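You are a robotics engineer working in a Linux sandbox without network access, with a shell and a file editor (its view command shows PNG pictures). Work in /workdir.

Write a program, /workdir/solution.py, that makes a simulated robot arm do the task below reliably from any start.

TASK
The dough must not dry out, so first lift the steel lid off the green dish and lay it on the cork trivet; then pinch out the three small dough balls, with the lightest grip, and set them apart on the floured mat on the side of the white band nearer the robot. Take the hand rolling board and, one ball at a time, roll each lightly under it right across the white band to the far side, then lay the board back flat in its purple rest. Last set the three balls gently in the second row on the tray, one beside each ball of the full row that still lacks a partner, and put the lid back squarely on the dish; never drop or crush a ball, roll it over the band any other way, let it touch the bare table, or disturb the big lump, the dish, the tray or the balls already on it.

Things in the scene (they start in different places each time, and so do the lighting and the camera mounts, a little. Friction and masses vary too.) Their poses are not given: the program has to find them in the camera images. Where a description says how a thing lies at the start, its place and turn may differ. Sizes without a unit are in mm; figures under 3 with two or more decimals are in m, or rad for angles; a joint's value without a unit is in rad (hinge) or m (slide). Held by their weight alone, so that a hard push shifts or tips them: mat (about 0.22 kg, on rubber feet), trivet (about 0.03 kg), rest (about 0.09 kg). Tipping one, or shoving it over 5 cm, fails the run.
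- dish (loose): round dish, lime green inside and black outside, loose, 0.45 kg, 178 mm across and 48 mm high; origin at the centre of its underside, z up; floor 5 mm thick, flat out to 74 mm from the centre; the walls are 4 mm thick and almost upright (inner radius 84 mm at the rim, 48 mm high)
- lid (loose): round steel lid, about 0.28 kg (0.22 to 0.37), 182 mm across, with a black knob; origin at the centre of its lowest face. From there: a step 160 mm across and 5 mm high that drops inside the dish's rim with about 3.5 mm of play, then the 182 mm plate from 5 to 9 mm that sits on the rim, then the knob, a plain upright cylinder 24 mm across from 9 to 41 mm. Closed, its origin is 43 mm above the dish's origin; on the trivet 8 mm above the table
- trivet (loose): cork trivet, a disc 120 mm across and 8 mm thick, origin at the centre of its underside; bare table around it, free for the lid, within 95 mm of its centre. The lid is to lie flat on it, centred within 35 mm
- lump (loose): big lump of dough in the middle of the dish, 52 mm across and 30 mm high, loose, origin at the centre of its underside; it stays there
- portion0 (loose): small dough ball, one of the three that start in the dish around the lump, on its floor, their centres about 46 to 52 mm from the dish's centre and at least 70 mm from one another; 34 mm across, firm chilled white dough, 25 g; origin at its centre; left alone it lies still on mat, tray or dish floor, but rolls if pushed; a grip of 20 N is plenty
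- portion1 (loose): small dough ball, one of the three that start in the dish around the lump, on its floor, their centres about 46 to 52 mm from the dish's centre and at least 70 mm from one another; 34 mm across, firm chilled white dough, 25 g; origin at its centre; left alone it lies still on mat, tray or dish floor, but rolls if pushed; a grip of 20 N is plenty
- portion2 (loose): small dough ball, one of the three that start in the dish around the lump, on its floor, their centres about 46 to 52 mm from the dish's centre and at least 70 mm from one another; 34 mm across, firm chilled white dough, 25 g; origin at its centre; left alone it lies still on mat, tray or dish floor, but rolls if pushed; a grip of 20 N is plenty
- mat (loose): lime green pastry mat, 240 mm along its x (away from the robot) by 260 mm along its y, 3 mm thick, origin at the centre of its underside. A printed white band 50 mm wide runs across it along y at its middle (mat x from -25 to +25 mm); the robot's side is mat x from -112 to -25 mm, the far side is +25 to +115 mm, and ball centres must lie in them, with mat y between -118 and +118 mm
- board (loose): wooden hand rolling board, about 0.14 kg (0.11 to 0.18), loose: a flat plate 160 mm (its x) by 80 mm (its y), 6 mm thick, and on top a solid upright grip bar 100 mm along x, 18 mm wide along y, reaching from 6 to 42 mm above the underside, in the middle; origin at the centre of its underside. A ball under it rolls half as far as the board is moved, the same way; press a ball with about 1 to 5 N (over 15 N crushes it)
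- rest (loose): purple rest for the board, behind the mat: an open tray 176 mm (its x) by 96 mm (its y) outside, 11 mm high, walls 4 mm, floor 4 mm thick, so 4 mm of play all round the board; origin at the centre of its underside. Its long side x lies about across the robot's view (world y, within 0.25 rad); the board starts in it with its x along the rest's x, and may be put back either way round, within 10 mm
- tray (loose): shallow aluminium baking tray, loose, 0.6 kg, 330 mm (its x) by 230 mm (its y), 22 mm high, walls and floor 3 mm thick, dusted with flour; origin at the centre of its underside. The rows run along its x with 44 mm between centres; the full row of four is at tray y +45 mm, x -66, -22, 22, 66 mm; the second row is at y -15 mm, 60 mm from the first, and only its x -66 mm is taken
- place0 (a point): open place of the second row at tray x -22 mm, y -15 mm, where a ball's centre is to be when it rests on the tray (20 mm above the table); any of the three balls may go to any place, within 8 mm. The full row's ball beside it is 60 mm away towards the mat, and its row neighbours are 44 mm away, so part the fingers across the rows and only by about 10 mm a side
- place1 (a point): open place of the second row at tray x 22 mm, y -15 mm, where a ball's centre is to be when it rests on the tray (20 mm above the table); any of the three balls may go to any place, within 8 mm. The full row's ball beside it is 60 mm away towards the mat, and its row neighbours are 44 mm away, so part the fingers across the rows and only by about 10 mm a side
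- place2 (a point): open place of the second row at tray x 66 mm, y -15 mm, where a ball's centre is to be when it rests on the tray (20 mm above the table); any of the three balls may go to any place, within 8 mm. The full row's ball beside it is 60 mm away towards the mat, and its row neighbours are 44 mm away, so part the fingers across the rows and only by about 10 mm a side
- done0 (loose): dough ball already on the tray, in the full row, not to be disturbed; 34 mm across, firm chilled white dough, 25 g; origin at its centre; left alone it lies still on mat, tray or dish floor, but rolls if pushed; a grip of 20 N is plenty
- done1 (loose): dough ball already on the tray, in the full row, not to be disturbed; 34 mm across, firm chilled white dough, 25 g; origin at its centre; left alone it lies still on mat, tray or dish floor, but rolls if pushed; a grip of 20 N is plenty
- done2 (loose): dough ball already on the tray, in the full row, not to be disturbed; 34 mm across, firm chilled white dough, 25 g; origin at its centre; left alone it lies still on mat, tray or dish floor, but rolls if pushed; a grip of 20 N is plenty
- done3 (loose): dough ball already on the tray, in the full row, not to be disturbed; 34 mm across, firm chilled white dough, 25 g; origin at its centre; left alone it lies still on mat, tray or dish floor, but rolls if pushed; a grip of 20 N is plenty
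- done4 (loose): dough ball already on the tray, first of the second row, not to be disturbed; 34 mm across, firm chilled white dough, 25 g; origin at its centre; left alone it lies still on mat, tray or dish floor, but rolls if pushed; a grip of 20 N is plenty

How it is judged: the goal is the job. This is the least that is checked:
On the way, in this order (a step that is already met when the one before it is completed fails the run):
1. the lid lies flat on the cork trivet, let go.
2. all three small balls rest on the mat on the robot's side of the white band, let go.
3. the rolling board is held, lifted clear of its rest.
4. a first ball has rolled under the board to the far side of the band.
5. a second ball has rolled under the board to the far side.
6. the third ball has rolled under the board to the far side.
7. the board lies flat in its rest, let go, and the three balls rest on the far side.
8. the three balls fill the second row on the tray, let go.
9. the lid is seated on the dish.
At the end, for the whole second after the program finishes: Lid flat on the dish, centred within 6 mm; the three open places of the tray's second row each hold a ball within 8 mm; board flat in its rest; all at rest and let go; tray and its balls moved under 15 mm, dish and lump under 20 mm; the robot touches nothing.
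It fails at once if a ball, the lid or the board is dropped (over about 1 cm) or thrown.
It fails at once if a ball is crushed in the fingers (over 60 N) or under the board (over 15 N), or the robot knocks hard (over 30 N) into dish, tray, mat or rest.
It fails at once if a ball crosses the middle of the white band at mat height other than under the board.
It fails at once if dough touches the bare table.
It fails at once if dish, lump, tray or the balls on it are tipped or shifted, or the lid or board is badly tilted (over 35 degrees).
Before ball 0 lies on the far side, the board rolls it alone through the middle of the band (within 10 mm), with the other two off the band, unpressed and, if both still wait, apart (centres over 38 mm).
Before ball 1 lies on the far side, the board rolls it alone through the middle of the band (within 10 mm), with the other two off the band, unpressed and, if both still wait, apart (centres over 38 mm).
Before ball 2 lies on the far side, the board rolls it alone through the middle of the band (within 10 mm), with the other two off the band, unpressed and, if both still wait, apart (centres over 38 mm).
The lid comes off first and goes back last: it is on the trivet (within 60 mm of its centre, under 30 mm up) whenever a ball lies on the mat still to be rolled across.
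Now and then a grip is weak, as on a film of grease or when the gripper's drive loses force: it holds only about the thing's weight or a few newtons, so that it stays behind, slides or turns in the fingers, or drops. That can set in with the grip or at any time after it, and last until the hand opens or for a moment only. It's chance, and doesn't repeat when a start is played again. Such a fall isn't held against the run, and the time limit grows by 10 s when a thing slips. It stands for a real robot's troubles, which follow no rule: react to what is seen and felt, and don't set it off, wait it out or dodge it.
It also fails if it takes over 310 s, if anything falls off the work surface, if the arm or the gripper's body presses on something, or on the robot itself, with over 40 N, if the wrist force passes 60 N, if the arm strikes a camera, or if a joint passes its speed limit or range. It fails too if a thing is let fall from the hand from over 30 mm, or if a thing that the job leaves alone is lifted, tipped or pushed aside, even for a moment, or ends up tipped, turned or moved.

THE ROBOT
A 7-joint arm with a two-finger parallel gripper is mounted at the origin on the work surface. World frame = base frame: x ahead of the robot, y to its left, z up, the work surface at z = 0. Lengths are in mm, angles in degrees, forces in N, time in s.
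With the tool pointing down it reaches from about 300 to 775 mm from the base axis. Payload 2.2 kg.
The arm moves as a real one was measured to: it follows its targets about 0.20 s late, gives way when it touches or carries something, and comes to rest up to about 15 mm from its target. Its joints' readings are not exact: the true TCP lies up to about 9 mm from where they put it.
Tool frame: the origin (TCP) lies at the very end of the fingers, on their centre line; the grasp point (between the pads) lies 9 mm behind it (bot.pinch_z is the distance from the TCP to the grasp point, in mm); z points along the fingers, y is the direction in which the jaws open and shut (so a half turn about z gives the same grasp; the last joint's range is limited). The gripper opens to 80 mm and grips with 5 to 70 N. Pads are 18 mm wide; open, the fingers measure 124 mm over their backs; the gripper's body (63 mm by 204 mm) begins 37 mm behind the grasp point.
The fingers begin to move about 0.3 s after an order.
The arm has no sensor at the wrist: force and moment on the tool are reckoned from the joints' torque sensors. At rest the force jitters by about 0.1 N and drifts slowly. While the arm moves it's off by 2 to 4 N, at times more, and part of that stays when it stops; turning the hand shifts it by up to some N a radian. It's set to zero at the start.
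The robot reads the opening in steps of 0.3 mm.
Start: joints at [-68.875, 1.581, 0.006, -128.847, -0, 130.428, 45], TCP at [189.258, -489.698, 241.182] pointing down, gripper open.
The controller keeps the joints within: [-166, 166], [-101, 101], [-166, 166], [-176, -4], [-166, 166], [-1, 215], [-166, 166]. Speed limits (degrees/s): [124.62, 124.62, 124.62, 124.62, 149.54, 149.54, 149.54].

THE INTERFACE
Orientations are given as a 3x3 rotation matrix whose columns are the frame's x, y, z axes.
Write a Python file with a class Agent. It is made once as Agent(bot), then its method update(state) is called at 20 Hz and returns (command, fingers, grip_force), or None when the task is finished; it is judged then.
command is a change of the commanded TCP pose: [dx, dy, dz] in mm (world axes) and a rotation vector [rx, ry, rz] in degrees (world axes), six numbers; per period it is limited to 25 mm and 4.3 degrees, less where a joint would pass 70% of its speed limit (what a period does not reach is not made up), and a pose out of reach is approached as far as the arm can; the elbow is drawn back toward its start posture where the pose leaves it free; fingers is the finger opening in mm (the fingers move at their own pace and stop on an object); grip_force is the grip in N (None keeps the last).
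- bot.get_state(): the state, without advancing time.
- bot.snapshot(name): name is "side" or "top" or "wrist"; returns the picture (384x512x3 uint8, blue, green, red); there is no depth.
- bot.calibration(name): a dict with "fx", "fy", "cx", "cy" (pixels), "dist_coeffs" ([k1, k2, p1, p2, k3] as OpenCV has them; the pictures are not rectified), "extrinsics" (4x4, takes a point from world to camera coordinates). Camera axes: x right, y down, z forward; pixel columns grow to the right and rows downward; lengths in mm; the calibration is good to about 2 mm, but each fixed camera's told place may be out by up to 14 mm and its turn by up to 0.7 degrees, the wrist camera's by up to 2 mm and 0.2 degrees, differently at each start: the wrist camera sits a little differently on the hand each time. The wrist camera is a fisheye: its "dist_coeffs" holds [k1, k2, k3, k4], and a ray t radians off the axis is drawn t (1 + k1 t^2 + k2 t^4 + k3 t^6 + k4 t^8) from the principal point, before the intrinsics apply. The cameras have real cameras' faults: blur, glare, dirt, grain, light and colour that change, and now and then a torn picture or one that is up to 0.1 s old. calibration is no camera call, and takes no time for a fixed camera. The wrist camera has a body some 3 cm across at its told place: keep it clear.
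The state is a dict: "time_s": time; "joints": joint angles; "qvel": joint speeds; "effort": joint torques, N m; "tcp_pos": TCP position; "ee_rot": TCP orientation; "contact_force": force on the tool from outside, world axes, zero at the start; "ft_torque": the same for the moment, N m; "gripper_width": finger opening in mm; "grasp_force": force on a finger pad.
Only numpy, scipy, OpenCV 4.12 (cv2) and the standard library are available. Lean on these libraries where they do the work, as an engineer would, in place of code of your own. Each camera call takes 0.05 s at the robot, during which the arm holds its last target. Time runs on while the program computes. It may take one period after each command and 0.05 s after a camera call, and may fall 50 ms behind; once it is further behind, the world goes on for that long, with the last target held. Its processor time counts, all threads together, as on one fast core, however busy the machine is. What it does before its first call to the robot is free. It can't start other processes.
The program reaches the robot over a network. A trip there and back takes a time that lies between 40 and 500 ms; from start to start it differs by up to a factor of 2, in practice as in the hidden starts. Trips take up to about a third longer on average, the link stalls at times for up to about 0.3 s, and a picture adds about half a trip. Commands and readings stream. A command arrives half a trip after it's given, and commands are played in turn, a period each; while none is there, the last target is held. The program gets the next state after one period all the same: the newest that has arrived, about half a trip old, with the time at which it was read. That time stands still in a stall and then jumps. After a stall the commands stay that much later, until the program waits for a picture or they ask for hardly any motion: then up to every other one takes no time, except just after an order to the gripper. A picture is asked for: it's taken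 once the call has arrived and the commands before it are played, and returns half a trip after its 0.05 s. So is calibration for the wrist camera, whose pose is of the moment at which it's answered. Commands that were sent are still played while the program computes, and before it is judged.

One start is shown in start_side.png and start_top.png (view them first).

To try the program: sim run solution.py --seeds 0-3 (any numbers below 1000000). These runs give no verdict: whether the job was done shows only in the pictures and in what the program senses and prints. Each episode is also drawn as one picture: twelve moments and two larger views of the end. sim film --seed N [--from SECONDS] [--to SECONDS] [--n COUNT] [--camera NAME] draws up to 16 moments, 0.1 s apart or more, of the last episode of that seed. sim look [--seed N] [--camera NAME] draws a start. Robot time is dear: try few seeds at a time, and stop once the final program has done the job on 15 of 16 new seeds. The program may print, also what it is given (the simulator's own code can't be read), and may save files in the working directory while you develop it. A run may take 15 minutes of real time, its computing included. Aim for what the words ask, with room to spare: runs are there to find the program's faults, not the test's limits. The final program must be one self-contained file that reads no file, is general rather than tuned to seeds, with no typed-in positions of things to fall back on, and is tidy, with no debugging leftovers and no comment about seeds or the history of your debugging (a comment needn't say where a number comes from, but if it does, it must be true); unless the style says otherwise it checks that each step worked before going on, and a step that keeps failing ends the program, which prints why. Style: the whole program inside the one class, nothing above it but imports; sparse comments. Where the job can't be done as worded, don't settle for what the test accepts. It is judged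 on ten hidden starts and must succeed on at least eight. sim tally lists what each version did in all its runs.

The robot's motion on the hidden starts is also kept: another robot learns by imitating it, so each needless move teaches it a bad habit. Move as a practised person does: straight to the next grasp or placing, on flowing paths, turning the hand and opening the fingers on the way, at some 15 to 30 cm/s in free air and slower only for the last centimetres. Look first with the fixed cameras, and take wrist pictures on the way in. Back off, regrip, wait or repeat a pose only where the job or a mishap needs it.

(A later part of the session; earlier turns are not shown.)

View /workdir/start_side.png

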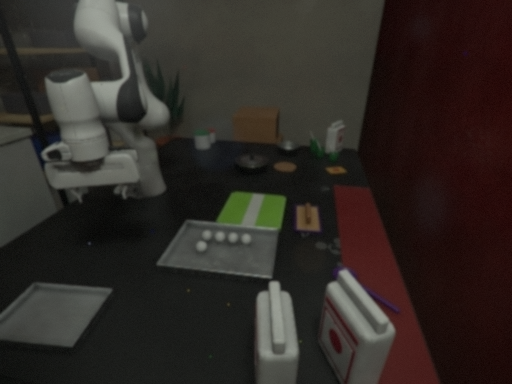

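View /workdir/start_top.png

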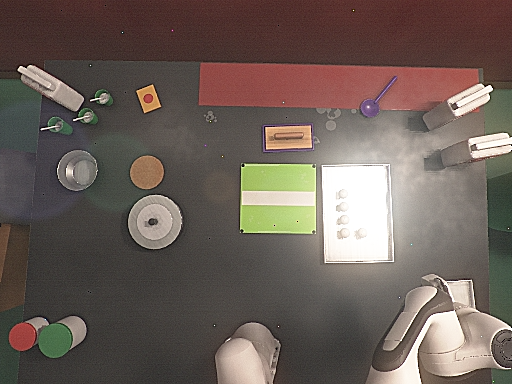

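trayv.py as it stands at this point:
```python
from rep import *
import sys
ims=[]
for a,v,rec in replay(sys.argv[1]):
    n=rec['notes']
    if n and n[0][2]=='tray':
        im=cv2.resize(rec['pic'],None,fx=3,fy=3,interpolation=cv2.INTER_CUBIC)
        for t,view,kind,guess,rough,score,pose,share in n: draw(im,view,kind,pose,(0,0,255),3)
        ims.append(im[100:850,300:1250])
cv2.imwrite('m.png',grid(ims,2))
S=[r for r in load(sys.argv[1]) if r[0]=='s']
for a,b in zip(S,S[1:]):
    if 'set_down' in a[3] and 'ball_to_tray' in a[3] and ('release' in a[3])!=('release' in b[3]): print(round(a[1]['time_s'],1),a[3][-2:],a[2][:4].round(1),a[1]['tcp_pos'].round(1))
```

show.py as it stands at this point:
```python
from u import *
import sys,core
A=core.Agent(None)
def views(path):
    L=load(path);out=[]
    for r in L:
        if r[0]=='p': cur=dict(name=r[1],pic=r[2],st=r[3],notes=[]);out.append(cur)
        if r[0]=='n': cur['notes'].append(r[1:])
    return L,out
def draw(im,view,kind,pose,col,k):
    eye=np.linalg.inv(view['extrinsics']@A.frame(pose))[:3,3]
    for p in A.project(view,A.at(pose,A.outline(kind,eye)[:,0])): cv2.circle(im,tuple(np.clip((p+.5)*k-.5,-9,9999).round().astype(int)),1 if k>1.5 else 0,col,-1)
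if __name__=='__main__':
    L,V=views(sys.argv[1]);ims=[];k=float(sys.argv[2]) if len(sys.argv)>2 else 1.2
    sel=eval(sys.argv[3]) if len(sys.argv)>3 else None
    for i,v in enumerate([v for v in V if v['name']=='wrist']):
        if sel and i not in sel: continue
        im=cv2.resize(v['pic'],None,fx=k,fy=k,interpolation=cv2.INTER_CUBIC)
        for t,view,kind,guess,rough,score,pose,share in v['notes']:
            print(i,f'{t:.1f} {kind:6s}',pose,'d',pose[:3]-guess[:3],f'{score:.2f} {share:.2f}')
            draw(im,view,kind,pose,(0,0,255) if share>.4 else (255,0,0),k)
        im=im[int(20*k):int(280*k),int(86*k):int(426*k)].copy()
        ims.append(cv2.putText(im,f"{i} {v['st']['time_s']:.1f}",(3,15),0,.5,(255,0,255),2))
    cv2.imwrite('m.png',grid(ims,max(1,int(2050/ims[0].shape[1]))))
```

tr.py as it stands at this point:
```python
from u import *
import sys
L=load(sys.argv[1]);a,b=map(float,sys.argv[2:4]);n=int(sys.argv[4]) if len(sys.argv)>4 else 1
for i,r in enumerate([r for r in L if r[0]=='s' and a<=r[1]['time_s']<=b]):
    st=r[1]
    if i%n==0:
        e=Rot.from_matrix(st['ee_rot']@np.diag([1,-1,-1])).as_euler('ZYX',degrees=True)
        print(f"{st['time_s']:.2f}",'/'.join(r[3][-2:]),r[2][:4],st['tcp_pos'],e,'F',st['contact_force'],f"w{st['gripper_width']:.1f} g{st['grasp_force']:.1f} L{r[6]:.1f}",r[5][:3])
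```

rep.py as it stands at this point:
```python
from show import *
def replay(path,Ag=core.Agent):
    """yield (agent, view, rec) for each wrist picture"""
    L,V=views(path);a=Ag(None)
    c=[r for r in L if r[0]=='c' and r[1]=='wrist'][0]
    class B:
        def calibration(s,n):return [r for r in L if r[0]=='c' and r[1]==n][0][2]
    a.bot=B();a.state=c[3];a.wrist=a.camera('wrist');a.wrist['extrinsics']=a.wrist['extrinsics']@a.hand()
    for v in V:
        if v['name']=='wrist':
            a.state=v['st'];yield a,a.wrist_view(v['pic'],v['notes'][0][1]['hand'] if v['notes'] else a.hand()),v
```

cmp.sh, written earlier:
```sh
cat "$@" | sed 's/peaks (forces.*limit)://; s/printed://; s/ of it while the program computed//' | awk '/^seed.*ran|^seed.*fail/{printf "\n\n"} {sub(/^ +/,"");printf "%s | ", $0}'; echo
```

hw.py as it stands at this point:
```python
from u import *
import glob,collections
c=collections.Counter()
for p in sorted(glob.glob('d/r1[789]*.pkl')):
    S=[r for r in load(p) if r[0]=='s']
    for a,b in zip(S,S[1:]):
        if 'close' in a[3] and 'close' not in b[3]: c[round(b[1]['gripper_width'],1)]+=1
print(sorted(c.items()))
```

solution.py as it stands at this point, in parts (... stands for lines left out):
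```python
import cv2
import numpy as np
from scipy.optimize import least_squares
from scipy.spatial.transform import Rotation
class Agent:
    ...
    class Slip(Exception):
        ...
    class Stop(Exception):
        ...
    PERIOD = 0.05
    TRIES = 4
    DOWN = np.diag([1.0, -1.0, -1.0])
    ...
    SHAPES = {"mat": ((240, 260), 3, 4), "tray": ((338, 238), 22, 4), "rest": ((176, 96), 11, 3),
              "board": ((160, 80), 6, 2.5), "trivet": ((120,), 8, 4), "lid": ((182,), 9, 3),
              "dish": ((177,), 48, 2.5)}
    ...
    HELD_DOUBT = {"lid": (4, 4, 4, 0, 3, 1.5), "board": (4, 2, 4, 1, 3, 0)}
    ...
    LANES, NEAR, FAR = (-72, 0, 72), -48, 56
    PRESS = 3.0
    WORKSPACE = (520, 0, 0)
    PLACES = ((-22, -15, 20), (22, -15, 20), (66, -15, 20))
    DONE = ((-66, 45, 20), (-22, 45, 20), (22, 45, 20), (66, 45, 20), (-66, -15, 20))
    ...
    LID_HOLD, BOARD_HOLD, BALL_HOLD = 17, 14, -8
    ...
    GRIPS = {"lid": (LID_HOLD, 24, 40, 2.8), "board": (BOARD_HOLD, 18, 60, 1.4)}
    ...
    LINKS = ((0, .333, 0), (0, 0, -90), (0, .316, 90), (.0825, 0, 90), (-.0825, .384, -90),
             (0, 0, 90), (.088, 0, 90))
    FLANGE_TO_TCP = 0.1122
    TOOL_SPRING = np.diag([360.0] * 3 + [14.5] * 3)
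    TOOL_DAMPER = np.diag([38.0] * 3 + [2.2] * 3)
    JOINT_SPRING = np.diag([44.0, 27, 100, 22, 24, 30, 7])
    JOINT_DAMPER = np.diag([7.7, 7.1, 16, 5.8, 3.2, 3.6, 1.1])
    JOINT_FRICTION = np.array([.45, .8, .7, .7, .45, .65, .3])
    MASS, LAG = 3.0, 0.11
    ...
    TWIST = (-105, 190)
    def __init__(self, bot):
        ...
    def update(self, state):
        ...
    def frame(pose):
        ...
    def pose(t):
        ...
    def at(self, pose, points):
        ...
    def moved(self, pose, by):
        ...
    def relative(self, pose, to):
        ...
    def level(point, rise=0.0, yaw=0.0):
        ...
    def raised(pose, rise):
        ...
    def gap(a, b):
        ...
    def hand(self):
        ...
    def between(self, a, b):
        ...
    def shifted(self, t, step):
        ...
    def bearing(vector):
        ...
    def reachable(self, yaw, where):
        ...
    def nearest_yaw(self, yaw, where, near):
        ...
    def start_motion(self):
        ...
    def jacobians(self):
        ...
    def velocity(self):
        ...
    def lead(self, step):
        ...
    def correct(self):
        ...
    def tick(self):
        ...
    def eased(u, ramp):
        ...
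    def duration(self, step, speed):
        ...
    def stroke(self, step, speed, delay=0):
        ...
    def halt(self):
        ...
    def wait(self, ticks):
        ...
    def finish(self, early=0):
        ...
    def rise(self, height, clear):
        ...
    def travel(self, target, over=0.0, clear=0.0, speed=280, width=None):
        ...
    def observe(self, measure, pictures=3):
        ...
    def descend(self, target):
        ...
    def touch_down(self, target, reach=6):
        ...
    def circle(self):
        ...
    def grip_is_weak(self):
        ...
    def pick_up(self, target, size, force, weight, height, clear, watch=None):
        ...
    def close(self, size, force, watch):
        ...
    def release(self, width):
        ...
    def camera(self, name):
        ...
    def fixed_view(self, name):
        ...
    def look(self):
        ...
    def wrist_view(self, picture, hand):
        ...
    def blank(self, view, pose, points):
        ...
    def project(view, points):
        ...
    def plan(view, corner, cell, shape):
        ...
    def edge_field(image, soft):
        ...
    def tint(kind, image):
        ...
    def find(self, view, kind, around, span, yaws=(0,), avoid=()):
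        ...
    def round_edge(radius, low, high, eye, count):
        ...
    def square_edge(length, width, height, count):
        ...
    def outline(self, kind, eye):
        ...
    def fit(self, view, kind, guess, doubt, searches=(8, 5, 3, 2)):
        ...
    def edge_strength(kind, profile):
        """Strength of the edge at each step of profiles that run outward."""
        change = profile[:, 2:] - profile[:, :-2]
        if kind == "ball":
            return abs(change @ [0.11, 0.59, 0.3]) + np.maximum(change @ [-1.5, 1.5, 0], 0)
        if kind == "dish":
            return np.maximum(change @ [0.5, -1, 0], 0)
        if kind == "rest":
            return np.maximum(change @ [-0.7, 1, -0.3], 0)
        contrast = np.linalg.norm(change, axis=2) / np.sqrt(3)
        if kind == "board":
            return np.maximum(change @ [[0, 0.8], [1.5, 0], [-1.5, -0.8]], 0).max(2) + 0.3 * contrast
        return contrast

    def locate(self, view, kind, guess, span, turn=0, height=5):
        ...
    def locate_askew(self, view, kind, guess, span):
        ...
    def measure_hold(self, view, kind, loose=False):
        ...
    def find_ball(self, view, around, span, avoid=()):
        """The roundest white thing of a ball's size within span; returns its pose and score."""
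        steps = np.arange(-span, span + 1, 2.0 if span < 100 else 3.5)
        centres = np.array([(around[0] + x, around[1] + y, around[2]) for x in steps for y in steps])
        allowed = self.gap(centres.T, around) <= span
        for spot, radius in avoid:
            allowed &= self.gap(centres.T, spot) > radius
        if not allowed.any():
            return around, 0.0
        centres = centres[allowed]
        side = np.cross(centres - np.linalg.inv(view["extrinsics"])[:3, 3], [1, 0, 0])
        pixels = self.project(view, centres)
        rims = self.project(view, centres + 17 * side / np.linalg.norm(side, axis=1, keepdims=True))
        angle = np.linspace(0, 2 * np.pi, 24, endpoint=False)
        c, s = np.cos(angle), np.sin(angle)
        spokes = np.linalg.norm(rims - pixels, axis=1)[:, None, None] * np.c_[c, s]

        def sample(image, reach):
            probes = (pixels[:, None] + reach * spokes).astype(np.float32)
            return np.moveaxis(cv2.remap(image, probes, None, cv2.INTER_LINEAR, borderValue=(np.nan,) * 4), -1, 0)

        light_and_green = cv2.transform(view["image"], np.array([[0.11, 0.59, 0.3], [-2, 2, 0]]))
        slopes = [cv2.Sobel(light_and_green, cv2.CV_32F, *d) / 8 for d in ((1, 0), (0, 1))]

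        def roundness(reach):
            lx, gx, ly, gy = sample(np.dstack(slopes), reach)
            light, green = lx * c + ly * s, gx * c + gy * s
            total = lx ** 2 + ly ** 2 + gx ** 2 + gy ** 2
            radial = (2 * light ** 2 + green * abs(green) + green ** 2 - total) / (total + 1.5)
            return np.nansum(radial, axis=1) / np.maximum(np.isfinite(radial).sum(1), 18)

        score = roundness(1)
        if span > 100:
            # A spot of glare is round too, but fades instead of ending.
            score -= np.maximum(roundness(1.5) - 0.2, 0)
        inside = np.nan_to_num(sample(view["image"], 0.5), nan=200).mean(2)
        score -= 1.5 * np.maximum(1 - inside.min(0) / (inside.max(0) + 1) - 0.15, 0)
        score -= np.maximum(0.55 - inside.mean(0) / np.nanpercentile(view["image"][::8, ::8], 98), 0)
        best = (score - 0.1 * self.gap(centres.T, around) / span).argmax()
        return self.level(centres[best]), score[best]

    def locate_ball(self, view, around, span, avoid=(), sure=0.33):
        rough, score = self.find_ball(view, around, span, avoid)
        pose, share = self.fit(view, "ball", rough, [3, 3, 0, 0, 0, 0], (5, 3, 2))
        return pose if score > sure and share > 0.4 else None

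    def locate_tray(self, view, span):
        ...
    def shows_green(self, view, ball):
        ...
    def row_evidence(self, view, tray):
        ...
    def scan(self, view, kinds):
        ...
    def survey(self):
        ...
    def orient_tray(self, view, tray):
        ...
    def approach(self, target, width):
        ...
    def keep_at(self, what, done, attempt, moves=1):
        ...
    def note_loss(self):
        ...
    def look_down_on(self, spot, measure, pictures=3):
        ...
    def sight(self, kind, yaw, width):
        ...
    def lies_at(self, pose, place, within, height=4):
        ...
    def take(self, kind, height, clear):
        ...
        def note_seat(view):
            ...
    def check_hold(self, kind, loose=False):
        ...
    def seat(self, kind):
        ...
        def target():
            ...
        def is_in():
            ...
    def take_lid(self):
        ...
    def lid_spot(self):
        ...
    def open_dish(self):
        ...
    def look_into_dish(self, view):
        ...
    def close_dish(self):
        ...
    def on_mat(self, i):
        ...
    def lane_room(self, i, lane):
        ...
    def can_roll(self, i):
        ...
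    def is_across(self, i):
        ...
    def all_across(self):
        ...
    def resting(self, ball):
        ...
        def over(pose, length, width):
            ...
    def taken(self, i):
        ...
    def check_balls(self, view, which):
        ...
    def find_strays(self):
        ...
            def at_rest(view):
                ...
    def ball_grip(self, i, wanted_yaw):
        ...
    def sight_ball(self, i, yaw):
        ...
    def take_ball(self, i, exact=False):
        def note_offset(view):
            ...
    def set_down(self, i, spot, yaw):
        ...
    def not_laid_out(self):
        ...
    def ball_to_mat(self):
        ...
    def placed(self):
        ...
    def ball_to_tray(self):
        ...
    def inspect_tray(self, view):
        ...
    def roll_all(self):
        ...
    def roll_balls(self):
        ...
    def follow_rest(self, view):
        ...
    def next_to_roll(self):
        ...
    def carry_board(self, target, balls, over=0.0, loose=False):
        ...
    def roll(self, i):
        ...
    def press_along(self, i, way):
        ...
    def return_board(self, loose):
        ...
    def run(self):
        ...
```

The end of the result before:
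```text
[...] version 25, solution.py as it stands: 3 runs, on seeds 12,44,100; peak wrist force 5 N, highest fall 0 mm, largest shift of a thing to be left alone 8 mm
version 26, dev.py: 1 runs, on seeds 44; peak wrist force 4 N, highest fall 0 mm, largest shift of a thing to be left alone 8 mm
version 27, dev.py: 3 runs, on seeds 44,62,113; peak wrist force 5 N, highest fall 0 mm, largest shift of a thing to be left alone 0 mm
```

```bash
cd /workdir && python3 trayv.py d/r21362634.pkl; python3 show.py d/r21362634.pkl 1 >/tmp/o; grep -A9 tray /tmp/o | tail -24;python3 trayv.py d/r21362634.pkl >/dev/null; python3 tr.py d/r21362634.pkl 72.5 76.5 3
```

View /workdir/m.png

```text
72.6 ['set_down', 'touch_down'] [ 445.2 -459.5   12.3   79.2] [ 445.8 -458.6   16.5]
73.1 ['set_down', 'release'] [ 445.2 -459.5   15.    79.2] [ 446.5 -459.    16.3]
81.4 ['set_down', 'touch_down'] [ 452.4 -417.2    9.5   80.5] [ 453.4 -416.8   15.3]
81.9 ['set_down', 'release'] [ 452.4 -417.2   14.2   80.5] [ 453.4 -416.5   15.4]
90.8 ['set_down', 'touch_down'] [ 437.7 -504.2   12.3   80.5] [ 438.7 -503.2   16.7]
91.2 ['set_down', 'release'] [ 437.7 -504.2   15.4   80.5] [ 439.3 -503.6   16.7]
8 41.4 ball   [400.9  70.8  24.1   0.    0.    0. ] d [-1.2  0.1  0. ] 0.95 0.94
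8 41.4 ball   [399.1  -2.   24.1   0.    0.    0. ] d [-1.6 -0.7  0. ] 0.94 1.00
9 47.6 board  [350.5  -1.8  62.1  -1.    1.7  -0. ] d [ 1.6  0.1 -0.2] 0.00 1.00
--
16 71.3 tray   [ 463.4 -439.6    4.4  260.5   -1.4    0. ] d [ -3.  -13.1   1.6] 0.60 1.00
16 71.3 ball   [ 519.  -381.4   24.7    0.     0.     0. ] d [0.2 0.  0. ] 0.71 0.72
16 71.3 ball   [ 506.1 -423.3   24.7    0.     0.     0. ] d [-5.3  1.6  0. ] 0.71 0.75
16 71.3 ball   [ 505.2 -468.3   24.7    0.     0.     0. ] d [ 1.  -0.1  0. ] 0.68 0.86
16 71.3 ball   [ 498.9 -507.6   24.7    0.     0.     0. ] d [2. 4. 0.] 0.26 0.00
16 71.3 ball   [ 453.8 -369.3   24.7    0.     0.     0. ] d [-5.8  2.2  0. ] 0.77 0.72
17 76.0 ball   [503.   -4.5  24.1   0.    0.    0. ] d [ 0.  -1.2  0. ] 0.98 1.00
18 77.3 ball   [502.2  -2.7  24.1   0.    0.    0. ] d [-0.8  1.9  0. ] 0.94 0.88
19 84.9 ball   [506.7  68.8  24.1   0.    0.    0. ] d [2.7 0.1 0. ] 0.97 0.97
20 86.2 ball   [506.2  70.6  24.1   0.    0.    0. ] d [-0.5  1.8  0. ] 0.95 1.00
21 92.3 tray   [ 460.8 -439.3    2.5  260.4   -1.3   -0.2] d [-2.7 -0.3 -2.2] 0.75 1.00
21 92.3 ball   [ 516.4 -382.5   24.1    0.     0.     0. ] d [ 0.1 -1.3  0. ] 0.75 0.83
21 92.3 ball   [ 507.8 -426.7   24.1    0.     0.     0. ] d [-1.2 -2.1  0. ] 0.70 0.78
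21 92.3 ball   [ 503.5 -469.3   24.1    0.     0.     0. ] d [ 1.8 -1.3  0. ] 0.69 0.64
21 92.3 ball   [ 494.3 -513.    24.1    0.     0.     0. ] d [-0.  -1.7  0. ] 0.79 0.78
21 92.3 ball   [ 456.5 -372.8   24.1    0.     0.     0. ] d [-0.6 -1.5  0. ] 0.81 0.94
21 92.3 ball   [ 437.9 -503.2   24.1    0.     0.     0. ] d [ 2.7 -0.4  0. ] 0.76 0.89
21 92.3 ball   [ 438.  -458.1   24.1    0.     0.     0. ] d [-4.5  1.3  0. ] 0.81 0.69
21 92.3 ball   [ 449.9 -416.4   24.1    0.     0.     0. ] d [ 0.1 -0.3  0. ] 0.76 0.75
22 96.3 lid    [641.2 304.3  12.5  16.4   0.    0. ] d [-0.3 -1.2  1.3] 0.94 0.88
72.53 set_down/touch_down [ 445.2 -459.5   13.7   79.2] [ 446.  -458.4   17.7] [79.  -0.3 -0.2] F [ 4.6 -0.7  1.5] w33.4 g5.0 L0.2 [-1.2  0.3  6. ]
72.68 set_down/release [ 445.2 -459.5   15.    79.2] [ 445.9 -458.7   16. ] [79.  -0.3 -0.2] F [ 3.7 -0.3  5.8] w33.4 g5.0 L0.0 [-1.2  0.3  6. ]
72.83 set_down/release [ 445.2 -459.5   15.    79.2] [ 446.3 -459.1   16.1] [79.  -0.3 -0.3] F [ 4.3 -0.8  2.8] w33.4 g5.0 L0.0 [-1.3  0.3  6. ]
72.98 set_down/release [ 445.2 -459.5   15.    79.2] [ 446.4 -459.    16.3] [78.9 -0.3 -0.4] F [ 4.3 -0.9  1.7] w33.4 g5.0 L0.0 [-1.4  0.3  6. ]
73.13 travel/wait [ 445.2 -459.5   15.2   79.2] [ 446.5 -458.9   16.3] [78.9 -0.4 -0.4] F [ 3.9 -0.6  1.8] w40.4 g0.0 L0.0 [-1.6  0.2  5.9]
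73.28 travel/wait [ 445.2 -459.5   24.7   79.2] [ 446.5 -458.9   16.3] [78.9 -0.4 -0.5] F [ 3.8 -0.6  1.6] w43.8 g0.0 L0.0 [-1.9  0.1  5.5]
73.43 travel/wait [ 445.3 -459.    50.2   79.2] [ 446.5 -459.1   17.3] [79.  -0.4 -0.4] F [ 4.5 -0.5  0.5] w44.0 g0.0 L0.0 [-2.1  0.1  5.4]
73.58 observe/finish [ 446.2 -451.7   71.6   79.2] [ 446.4 -459.4   29.5] [79.4 -0.2 -0.1] F [ 5.3 -0.7 -0.2] w44.0 g0.0 L0.0 [-2.2  0.1  5.4]
73.73 observe/finish [ 448.8 -431.1   76.1   79.2] [ 446.2 -456.9   53.5] [79.3 -0.3  0.1] F [ 5.2 -1.5  0.4] w44.0 g0.0 L0.0 [-2.3  0.1  5.4]
73.88 observe/finish [ 453.1 -397.    76.1   79.3] [ 446.9 -445.8   71.1] [79.1 -0.2  0.1] F [ 5.6 -2.1  0.6] w46.9 g0.0 L0.0 [-2.3 -0.2  5.6]
74.03 observe/finish [ 458.3 -356.    76.1   79.5] [ 449.  -420.3   75.6] [79.1 -0.2  0.4] F [ 4.6 -2.5  1.2] w51.8 g0.0 L0.0 [-2.2 -0.2  5.7]
74.18 observe/finish [ 463.6 -314.5   76.1   79.6] [ 454.7 -382.8   75.7] [79.2 -0.2  0.4] F [ 4.9 -3.1  0. ] w52.1 g0.0 L0.0 [-2.2 -0.2  5.7]
74.33 observe/finish [ 468.8 -273.    76.1   79.7] [ 460.9 -340.8   75.6] [79.4 -0.1  0.4] F [ 4.8 -1.8  1. ] w52.1 g0.0 L0.0 [-2.2 -0.2  5.7]
74.48 observe/finish [ 474.1 -231.4   76.1   79.8] [ 466.3 -298.9   75.8] [79.6 -0.   0.4] F [ 5.  -1.5  0.1] w52.1 g0.0 L0.0 [-2.2 -0.3  5.7]
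74.63 observe/finish [ 479.3 -189.9   76.1   79.9] [ 471.1 -257.6   75.9] [79.7  0.   0.4] F [ 5.1 -2.4  0.7] w52.1 g0.0 L0.0 [-2.2 -0.3  5.7]
74.78 observe/finish [ 484.6 -148.4   76.1   80. ] [ 476.  -216.3   76. ] [79.8  0.   0.4] F [ 4.4 -1.6  0.5] w52.1 g0.0 L0.0 [-2.2 -0.4  5.7]
74.93 observe/finish [ 489.9 -106.9   76.1   80.2] [ 481.  -174.8   76.1] [79.9  0.   0.3] F [ 4.6 -1.8  0.4] w52.1 g0.0 L0.0 [-2.2 -0.4  5.7]
75.08 observe/finish [495.  -65.9  76.1  80.3] [ 486.  -133.4   76.1] [80.   0.   0.3] F [ 5.3 -1.3  0.2] w52.1 g0.0 L0.0 [-2.2 -0.5  5.7]
75.23 observe/finish [499.4 -31.8  76.1  80.4] [491.  -92.1  76.1] [80.1  0.   0.3] F [ 5.2 -1.5  0.7] w52.1 g0.0 L0.0 [-2.2 -0.5  5.7]
75.38 observe/finish [502.  -11.1  76.1  80.4] [495.6 -53.5  76.2] [80.3  0.   0.3] F [ 5.  -1.7 -0.1] w52.1 g0.0 L0.0 [-2.2 -0.5  5.7]
75.53 observe/finish [502.9  -3.9  76.1  80.5] [498.  -24.   76.3] [80.4  0.   0.2] F [ 5.6 -0.9  0.8] w52.1 g0.0 L0.0 [-2.1 -0.5  5.7]
75.68 sight_ball/observe [503.   -3.4  76.1  80.5] [498.5  -8.3  76.3] [80.4  0.   0.2] F [ 4.8 -0.9  0.6] w52.1 g0.0 L0.0 [-1.8 -0.5  5.7]
75.83 take_ball/pick_up [503.   -3.4  76.1  80.5] [498.6  -3.8  76.3] [80.5  0.   0.2] F [ 4.8 -1.4  0.7] w52.1 g0.0 L0.0 [-0.9 -0.6  5.7]
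76.10 take_ball/pick_up [503.   -3.9  72.7  80.5] [500.5  -3.5  77.5] [80.5 -0.   0. ] F [ 4.5 -1.4 -0.3] w52.1 g0.0 L0.0 [-0.3 -0.6  5.4]
76.25 take_ball/pick_up [503.   -4.5  57.3  80.5] [502.3  -3.4  77.1] [80.5 -0.  -0. ] F [ 4.5 -1.3  0.8] w52.1 g0.0 L0.0 [-0.2 -0.6  5.1]
76.40 take_ball/pick_up [503.   -4.5  38.2  80.5] [503.4  -4.4  68.9] [80.4 -0.   0.1] F [ 4.5 -0.6  1.3] w52.1 g0.0 L0.0 [-0.3 -0.6  5.1]
```

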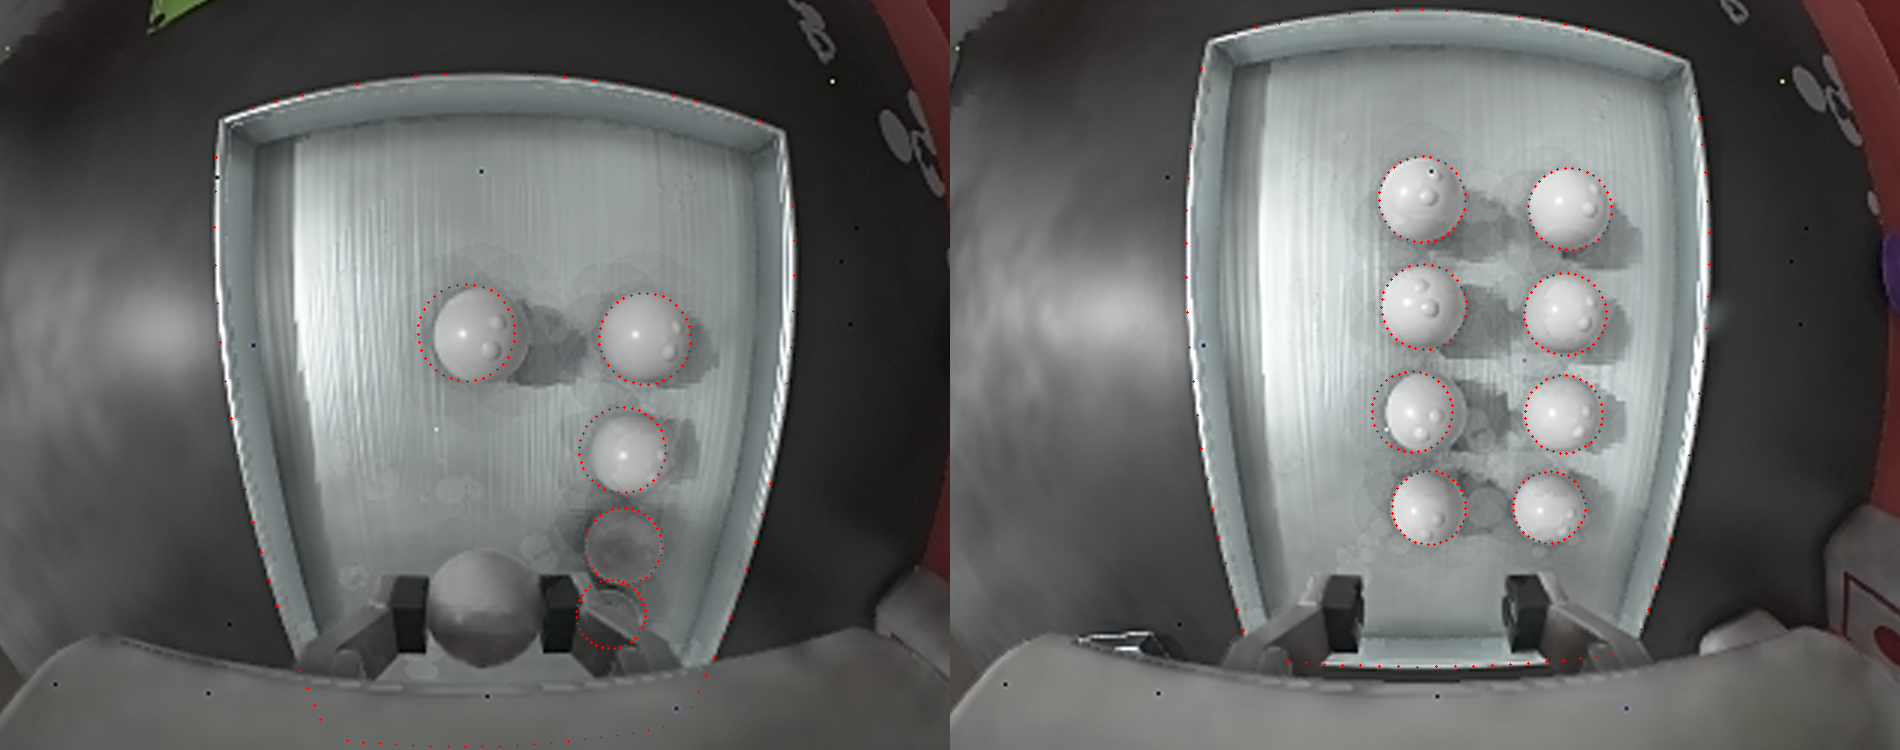

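```bash
cd /workdir && cat > tb.py <<'EOF'
from rep import *
import glob,pickle
out=[];oth=[]
for path in sorted(glob.glob('d/r1[789]*.pkl')+glob.glob('d/r2*.pkl')):
    for a,v,rec in replay(path):
        n=rec['notes']
        if n and n[0][2]=='tray' and n[0][7]>.6 and A.gap(n[0][6],v['hand'][:3,3])<40:
            tray=a.locate(v,'tray',n[0][3],36,3)
            if tray is not None: out.append((path,v,tray))
        elif n and n[0][2]=='ball' and n[0][5]>.6: oth.append((v,n[0][6]))
pickle.dump((out,oth[::3]),open('d/trays.pk','wb'));print(len(out),len(oth))
EOF
python3 tb.py; cat > tb2.py <<'EOF'
from show import *
import pickle
T,O=pickle.load(open('d/trays.pk','rb'))
src=open('core.py').read()
def variant(*pairs):
    s=src
    for a,b in zip(pairs[::2],pairs[1::2]): assert a in s,a; s=s.replace(a,b)
    g={};exec(s,g);return g['Agent'](None)
SL='        slopes = [cv2.Sobel(light_and_green'
hp=lambda k,n:(SL,f'        light_and_green[..., 0] -= {k} * cv2.blur(light_and_green[..., 0].copy(), ({n}, {n})) if 0 else {k} * cv2.GaussianBlur(light_and_green[..., 0].copy(), ({n}, {n}), 0)\n'+SL)
ES='return abs(change @ [0.11, 0.59, 0.3]) +'
V={'old':variant(),'wide':variant('[2, 2, 0, 0, 0, 0], (2, 2))','[3, 3, 0, 0, 0, 0], (5, 3, 2))'),
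 'hp.8/9':variant(*hp(.8,9)),'hp1/9':variant(*hp(1,9)),'hp.7/7':variant(*hp(.7,7)),
 'soft8':variant('(total + 1.5)','(total + 8)'),'soft20':variant('(total + 1.5)','(total + 20)'),
 'ring':variant('        score = roundness(1)\n','        score = roundness(1) + 0.3 * (roundness(1) - np.maximum(roundness(0.8), 0))*0 - 0.3 * roundness(1.15)\n')}
for k,a in V.items():
    e=[];seen=0
    for path,v,tray in T:
        for p in a.at(tray,a.DONE):
            b=a.locate_ball(v,p,10,sure=0.5)
            if b is not None and a.gap(b,p)<9: e.append(a.gap(b,p))
    e=np.array(e);d=[]
    for v,p in O:
        b=a.locate_ball(v,p,22); d.append(99 if b is None else a.gap(b,p))
    d=np.array(d)
    print(k,'seen',len(e),'median %.1f'%np.median(e),'>3.2:',(e>3.2).sum(),'>4.5:',(e>4.5).sum(),'| others',len(d),'>1.5:',(d>1.5).sum(),'lost',(d>50).sum())
EOF
python3 tb2.py
```

```text
40 238
old seen 107 median 1.2 >3.2: 6 >4.5: 3 | others 80 >1.5: 3 lost 0
wide seen 106 median 1.1 >3.2: 2 >4.5: 0 | others 80 >1.5: 2 lost 0
hp.8/9 seen 94 median 1.1 >3.2: 2 >4.5: 0 | others 80 >1.5: 7 lost 2
hp1/9 seen 86 median 1.1 >3.2: 2 >4.5: 0 | others 80 >1.5: 6 lost 1
hp.7/7 seen 94 median 1.1 >3.2: 2 >4.5: 0 | others 80 >1.5: 9 lost 2
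soft8 seen 100 median 1.2 >3.2: 5 >4.5: 2 | others 80 >1.5: 4 lost 0
soft20 seen 84 median 1.2 >3.2: 2 >4.5: 0 | others 80 >1.5: 4 lost 0
ring seen 104 median 1.3 >3.2: 7 >4.5: 4 | others 80 >1.5: 4 lost 0
```

```bash
cd /workdir; cat src/c_vision.py
```

```bash
cd /workdir; cat src/a_head.py src/b_motion.py; cat cmp.sh final.py
```

```bash
cd /workdir; cat src/d_task.py
```

```text
    # ---- pictures

    def camera(self, name):
        c = self.bot.calibration(name)
        return {"fisheye": name == "wrist", "extrinsics": np.array(c["extrinsics"]),
                "distortion": np.array(c["dist_coeffs"], float),
                "matrix": np.array([[c["fx"], 0, c["cx"]], [0, c["fy"], c["cy"]], [0, 0, 1]])}

    def fixed_view(self, name):
        image = np.median([self.bot.snapshot(name) for _ in range(3)], axis=0).astype(np.float32)
        self.state = self.bot.get_state()
        return dict(self.camera(name), image=cv2.GaussianBlur(image, (0, 0), 0.8))

    def look(self):
        before = self.hand()
        picture = self.bot.snapshot("wrist")
        self.state = self.bot.get_state()
        drift = self.between(before, self.hand())
        return dict(self.wrist_view(picture, self.shifted(before, drift / 2)), drift=np.linalg.norm(drift[:3]))

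    def wrist_view(self, picture, hand):
        """The picture with its camera pose, and with the gripper blanked out as NaN."""
        half = self.state["gripper_width"] / 2
        view = dict(self.wrist, hand=hand, extrinsics=self.wrist["extrinsics"] @ np.linalg.inv(hand))
        image = picture.astype(np.float32)
        # The sensor draws the brightest glare black.
        glare = cv2.blur(cv2.inRange(picture, (250, 250, 250), (255, 255, 255)), (31, 31)) > 70
        burnt = cv2.dilate(cv2.inRange(picture, (0, 0, 0), (12, 12, 12)), np.ones((5, 5))) > 0
        image[glare & burnt] = 255
        view["image"] = cv2.GaussianBlur(image, (0, 0), 0.7)
        edge = self.project(view, self.at(self.pose(hand), [(19, y, 46) for y in np.linspace(-108, 108, 13)]))
        below = np.vstack([edge, [edge[-1, 0], len(image)], [edge[0, 0], len(image)]])
        cv2.fillPoly(view["image"], [below.astype(np.int32)], (np.nan,) * 3)
        for side in (-1, 1):
            self.blank(view, self.pose(hand), [(x, side * (half + y), z) for x in (-11, 11)
                                               for y, z in ((-1, -1), (11, -1), (-1, 46), (27, 46))])
        return view

    def blank(self, view, pose, points):
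        hull = cv2.convexHull(self.project(view, self.at(pose, points)).round().astype(np.int32))
        cv2.fillConvexPoly(view["image"], hull, (np.nan,) * 3)

    @staticmethod
    def project(view, points):
        local = points @ view["extrinsics"][:3, :3].T + view["extrinsics"][:3, 3]
        local[:, 2] = np.maximum(local[:, 2], 1)
        lens = cv2.fisheye if view["fisheye"] else cv2
        pixels = lens.projectPoints(local[None], np.zeros(3), np.zeros(3), view["matrix"], view["distortion"])
        return pixels[0].reshape(-1, 2)

    @staticmethod
    def plan(view, corner, cell, shape):
        """The picture redrawn on a level grid that starts at corner; columns run along x."""
        grid = np.array([[cell, 0, corner[0]], [0, cell, corner[1]], [0, 0, corner[2]], [0, 0, 1]])
        lens = cv2.fisheye if view["fisheye"] else cv2
        maps = lens.initUndistortRectifyMap(view["matrix"], view["distortion"],
                                            np.linalg.inv(view["extrinsics"][:3] @ grid), np.eye(3),
                                            shape, cv2.CV_32FC1)
        return cv2.remap(view["image"], *maps, cv2.INTER_LINEAR, borderValue=(np.nan,) * 3)

    @staticmethod
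    def edge_field(image, soft):
        """Edge direction as a doubled angle, so that bright-on-dark equals dark-on-bright."""
        gx, gy = (np.atleast_3d(cv2.Sobel(image, cv2.CV_32F, *d)) / 8 for d in ((1, 0), (0, 1)))
        xx, yy, xy = (gx * gx).mean(2), (gy * gy).mean(2), (gx * gy).mean(2)
        return np.nan_to_num(np.dstack([xx - yy, 2 * xy]) / (xx + yy + soft ** 2)[..., None])

    @staticmethod
    def tint(kind, image):
        b, g, r = np.moveaxis(image, -1, 0)
        if kind == "mat":
            return np.clip((g - b - np.maximum(r - g, 0)) / 60, 0, 1)
        if kind in ("trivet", "rest", "board"):
            return np.clip(np.minimum(r - g + 10, g - b) / 50, 0, 0.5)
        return np.minimum(np.minimum(b, g), r) / 400

    def find(self, view, kind, around, span, yaws=(0,), avoid=()):
        """Best match of a thing's outline and colour within span of a pose; returns pose, score."""
        size, height, cell = self.SHAPES[kind]
        half = int(np.hypot.reduce(size) / cell / 2) + 5
        reach = (np.broadcast_to(span, 2) / cell).astype(int)
        corner = np.r_[around[:2] - (reach + half) * cell, around[2] + height]
        image = self.plan(view, corner, cell, tuple(2 * (reach + half) + 1))
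        edges, colour = self.edge_field(image, 5), self.tint(kind, image)
        colour = np.nan_to_num(colour, nan=np.nanmedian(colour) if np.isfinite(colour).any() else 0)
        x, y = np.meshgrid(*[np.arange(-half, half + 1) * cell] * 2)
        xs, ys = np.meshgrid(*[around[i] + np.arange(-reach[i], reach[i] + 1) * cell for i in (0, 1)])
        barred = sum(np.hypot(xs - p[0], ys - p[1]) < radius for p, radius in avoid)
        best = around, -np.inf
        for yaw in yaws:
            c, s = np.cos(np.radians(yaw)), np.sin(np.radians(yaw))
            if len(size) == 1:
                outside = np.hypot(x, y) - size[0] / 2
            else:
                outside = np.maximum(abs(c * x + s * y) - size[0] / 2, abs(c * y - s * x) - size[1] / 2)
            inside, wider = (np.clip(grow - outside / cell / 1.5, 0, 1).astype(np.float32) for grow in (0.5, 3))
            outline, ring = self.edge_field(inside * 255, 30), wider - inside
            score = (cv2.matchTemplate(edges, outline / np.linalg.norm(outline, axis=2).sum(), cv2.TM_CCORR)
                     + cv2.matchTemplate(colour, inside / inside.sum() - ring / ring.sum(), cv2.TM_CCORR)
                     - 9 * barred)
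            i = score.argmax()
            if score.flat[i] > best[1]:
                best = np.array([xs.flat[i], ys.flat[i], around[2], yaw, 0, 0]), score.flat[i]
        return best

    @staticmethod
    def round_edge(radius, low, high, eye, count):
        """Short segments along the silhouette of an upright cylinder, seen from eye."""
        angle = np.linspace(0, 2 * np.pi, count, endpoint=False)[:, None] + [-0.01, 0.01]
        x, y = radius * np.cos(angle), radius * np.sin(angle)
        facing = x[:, :1] * eye[0] + y[:, :1] * eye[1] > radius ** 2
        return np.dstack([x, y, np.where(facing, low, high) + 0 * x])

    @staticmethod
    def square_edge(length, width, height, count):
        along = np.linspace(-0.88, 0.88, count)[:, None] + [-0.01, 0.01]
        one = np.ones_like(along)
        sides = ((along, -one), (one, along), (-along, one), (-one, -along))
        return np.vstack([np.dstack([x * length / 2, y * width / 2, one * height]) for x, y in sides])

    def outline(self, kind, eye):
        if kind == "lid":
            return np.vstack([self.round_edge(91, 5, 9, eye, 60), self.round_edge(12, 12, 41, eye, 24)])
        if kind == "dish":
            return self.round_edge(88.5, 48, 48, eye, 72)
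        if kind == "trivet":
            return self.round_edge(60, 0, 8, eye, 40)
        if kind == "mat":
            band = self.square_edge(50, 260, 3, 16)
            return np.vstack([self.square_edge(240, 260, 3, 16), band[16:32], band[48:]])
        if kind == "ball":
            far = np.linalg.norm(eye)
            ring = self.round_edge(17 * np.sqrt(1 - (17 / far) ** 2), 17 ** 2 / far, 17 ** 2 / far, eye, 36)
            return ring @ Rotation.align_vectors([eye], [[0, 0, 1]])[0].as_matrix().T
        size, height, _ = self.SHAPES[kind]
        return self.square_edge(*size, height, 20)

    def fit(self, view, kind, guess, doubt, searches=(8, 5, 3, 2)):
        """Refine a pose, known to within doubt, by matching the thing's outline to edges.

        Returns the pose and the share of the outline in view that lies on an edge.
        """
        pose, doubt = np.array(guess, float), np.array(doubt, float)
        free = np.flatnonzero(doubt)
        for search in searches:
            eye = np.linalg.inv(view["extrinsics"] @ self.frame(pose))[:3, 3]
            segments = self.outline(kind, eye)
            start, end = (self.project(view, self.at(pose, segments[:, i])) for i in (0, 1))
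            normal = (end - start)[:, ::-1] * [-1, 1]
            normal /= np.linalg.norm(normal, axis=1, keepdims=True) + 1e-9
            offsets = np.arange(-search - 1, search + 1.1, 0.5)
            probes = (start[:, None] + offsets[:, None] * normal[:, None]).astype(np.float32)
            profile = cv2.remap(view["image"], probes, None, cv2.INTER_LINEAR, borderValue=(np.nan,) * 3)
            seen = np.isfinite(profile).all((1, 2))
            if seen.sum() < 10:
                return pose, 0.0
            profile, normal, start, points = profile[seen], normal[seen], start[seen], segments[seen, 0]
            slope = self.edge_strength(kind, profile)
            peak = 1 + (slope * np.exp(-0.5 * (offsets[1:-1] / search) ** 2))[:, 1:-1].argmax(1)
            before, top, after = (slope[np.arange(len(peak)), peak + i] for i in (-1, 0, 1))
            bend = np.maximum(2 * top - before - after, 1e-3)
            found = offsets[peak + 1] + np.clip((after - before) / bend / 4, -0.5, 0.5)
            weight = np.clip(top / 12, 0, 1)
            moved = [self.project(view, self.at(pose + 0.1 * doubt * np.eye(6)[i], points)) for i in free]
            shift = np.array([((m - start) * normal).sum(1) * 10 for m in moved]).T
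            rows = np.vstack([shift * weight[:, None], 0.5 * np.eye(len(free))])
            wanted = np.r_[found * weight, 0.5 * (guess - pose)[free] / doubt[free]]
            step = least_squares(lambda x: rows @ x - wanted, np.zeros(len(free)), lambda x: rows.copy(),
                                 loss="cauchy", f_scale=search / 4, max_nfev=12).x
            pose[free] += step * doubt[free]
        return pose, np.mean((abs(shift @ step - found) < 1) & (top > 3.5))

    @staticmethod
    def edge_strength(kind, profile):
        """Strength of the edge at each step of profiles that run outward."""
        change = profile[:, 2:] - profile[:, :-2]
        if kind == "ball":
            return abs(change @ [0.11, 0.59, 0.3]) + np.maximum(change @ [-1.5, 1.5, 0], 0)
        if kind == "dish":
            return np.maximum(change @ [0.5, -1, 0], 0)
        if kind == "rest":
            return np.maximum(change @ [-0.7, 1, -0.3], 0)
        contrast = np.linalg.norm(change, axis=2) / np.sqrt(3)
        if kind == "board":
            return np.maximum(change @ [[0, 0.8], [1.5, 0], [-1.5, -0.8]], 0).max(2) + 0.3 * contrast
        return contrast

    def locate(self, view, kind, guess, span, turn=0, height=5):
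        """Find a thing lying level near its guessed pose and measure it; None if it is not there."""
        rough, score = self.find(view, kind, guess, span, guess[3] + np.arange(-turn, turn + 1, 3))
        tilt = 0.6 * (kind in ("mat", "tray"))
        pose, share = self.fit(view, kind, rough, [6, 6, height, 3 * (len(self.SHAPES[kind][0]) > 1), tilt, tilt])
        self.note(view, kind, guess, rough, score, pose, share)
        # The thing lies level, so the fitted tilt is taken out, about the point under the hand.
        pivot = np.r_[self.relative(view["hand"][:3, 3], pose)[:2], self.SHAPES[kind][1]]
        return self.moved(self.level(self.at(pose, pivot), 0, pose[3]), -pivot) if share > 0.45 else None

    def locate_askew(self, view, kind, guess, span):
        """The same for a lid or board that fell, and may lie at any height, turned or tilted."""
        yaws = guess[3] + (np.arange(-90, 90, 6) if kind == "board" else np.zeros(1))
        fits = []
        for height in (4, 24, 44):
            rough, score = self.find(view, kind, self.level(guess, self.mat[2] + height - guess[2]), span, yaws)
            fits.append(self.fit(view, kind, rough, [10, 10, 12, 6 * (kind == "board"), 8, 8], (14, 10, 7, 5, 3, 2)))
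            self.note(view, kind, guess, rough, score, *fits[-1])
        pose, share = max(fits, key=lambda f: f[1])
        if np.linalg.norm(pose[4:]) < 3:
            pose[4:] = 0
        return pose if share > 0.5 and np.linalg.norm(pose[4:]) < 32 else None

    def measure_hold(self, view, kind, loose=False):
        """The hand's pose on the lid or board it grips, which may have slid or swung."""
        hand, hold, to_beat = self.pose(view["hand"]), None, 0.45
        slips = [(x, 6, pitch) for x in ((0, -22, 22) if loose else (0,)) for pitch in (0, 12, -12, 26, -26)]
        for slid, sunk, pitch in [(0, 0, 0)] + slips:
            guess = self.moved(self.moved(hand, [0, 0, 9, 0, pitch, 0]), [slid, 0, -9 - self.hold[2] - sunk])
            pose, share = self.fit(view, kind, guess, self.HELD_DOUBT[kind])
            self.note(view, kind, guess, guess, 0, pose, share)
            if share > to_beat:
                hold, to_beat = self.relative(hand, pose), share + 0.1
            if share > 0.8:
                break
            to_beat = max(to_beat, 0.6)
        return hold

    def find_ball(self, view, around, span, avoid=()):
        """The roundest white thing of a ball's size within span; returns its pose and score."""
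        steps = np.arange(-span, span + 1, 2.0 if span < 100 else 3.5)
        centres = np.array([(around[0] + x, around[1] + y, around[2]) for x in steps for y in steps])
        allowed = self.gap(centres.T, around) <= span
        for spot, radius in avoid:
            allowed &= self.gap(centres.T, spot) > radius
        if not allowed.any():
            return around, 0.0
        centres = centres[allowed]
        side = np.cross(centres - np.linalg.inv(view["extrinsics"])[:3, 3], [1, 0, 0])
        pixels = self.project(view, centres)
        rims = self.project(view, centres + 17 * side / np.linalg.norm(side, axis=1, keepdims=True))
        angle = np.linspace(0, 2 * np.pi, 24, endpoint=False)
        c, s = np.cos(angle), np.sin(angle)
        spokes = np.linalg.norm(rims - pixels, axis=1)[:, None, None] * np.c_[c, s]

        def sample(image, reach):
            probes = (pixels[:, None] + reach * spokes).astype(np.float32)
            return np.moveaxis(cv2.remap(image, probes, None, cv2.INTER_LINEAR, borderValue=(np.nan,) * 4), -1, 0)

        light_and_green = cv2.transform(view["image"], np.array([[0.11, 0.59, 0.3], [-2, 2, 0]]))
        slopes = [cv2.Sobel(light_and_green, cv2.CV_32F, *d) / 8 for d in ((1, 0), (0, 1))]

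        def roundness(reach):
            lx, gx, ly, gy = sample(np.dstack(slopes), reach)
            light, green = lx * c + ly * s, gx * c + gy * s
            total = lx ** 2 + ly ** 2 + gx ** 2 + gy ** 2
            radial = (2 * light ** 2 + green * abs(green) + green ** 2 - total) / (total + 1.5)
            return np.nansum(radial, axis=1) / np.maximum(np.isfinite(radial).sum(1), 18)

        score = roundness(1)
        if span > 100:
            # A spot of glare is round too, but fades instead of ending.
            score -= np.maximum(roundness(1.5) - 0.2, 0)
        inside = np.nan_to_num(sample(view["image"], 0.5), nan=200).mean(2)
        score -= 1.5 * np.maximum(1 - inside.min(0) / (inside.max(0) + 1) - 0.15, 0)
        score -= np.maximum(0.55 - inside.mean(0) / np.nanpercentile(view["image"][::8, ::8], 98), 0)
        best = (score - 0.1 * self.gap(centres.T, around) / span).argmax()
        return self.level(centres[best]), score[best]

    def locate_ball(self, view, around, span, avoid=(), sure=0.33):
        rough, score = self.find_ball(view, around, span, avoid)
        pose, share = self.fit(view, "ball", rough, [2, 2, 0, 0, 0, 0], (2, 2))
        self.note(view, "ball", around, rough, score, pose, share)
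        return pose if score > sure and share > 0.4 else None

    def locate_tray(self, view, span):
        """The tray by its outline, then centred on the balls that are already on it."""
        tray = self.locate(view, "tray", self.tray, span, 3)
        if tray is None:
            return None
        pairs = [(self.locate_ball(view, spot, 10, sure=0.5), spot) for spot in self.at(tray, self.DONE)]
        misses = [ball[:2] - spot[:2] for ball, spot in pairs if ball is not None and self.gap(ball, spot) < 8]
        print("done balls", np.array(misses).ravel())  # DBG
        tray[:2] += np.median(misses + [(0, 0)], axis=0)
        return tray

    def shows_green(self, view, ball):
        """Whether the mat or the dish's floor shows where the ball should be."""
        probes = self.project(view, ball[:3] + np.array([(x, y, 0) for x in (-6, 0, 6) for y in (-6, 0, 6)]))
        b, g, _ = cv2.remap(view["image"], probes[None].astype(np.float32), None, cv2.INTER_LINEAR)[0].mean(0)
        return b < 0.68 * g

    def row_evidence(self, view, tray):
        """Positive if the finished balls show where this tray pose puts them, negative if opposite."""
        x, y = np.meshgrid(*[np.linspace(-18, 18, 9)] * 2)
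        patch = np.c_[x.ravel(), y.ravel(), 0 * x.ravel()]
        points = (np.array(self.DONE)[:, None] + patch).reshape(-1, 3)
        spreads = []
        for turn in (1, -1):
            pixels = self.project(view, self.at(tray, points * [turn, turn, 1])).astype(np.float32)
            grey = cv2.remap(view["image"], pixels.reshape(5, 81, 2), None, cv2.INTER_LINEAR).mean(2)
            spreads.append(np.median(np.std(grey, axis=1)))
        return np.nan_to_num((spreads[0] - spreads[1]) / (sum(spreads) + 4))

    def note(self, *a):
        pass
```

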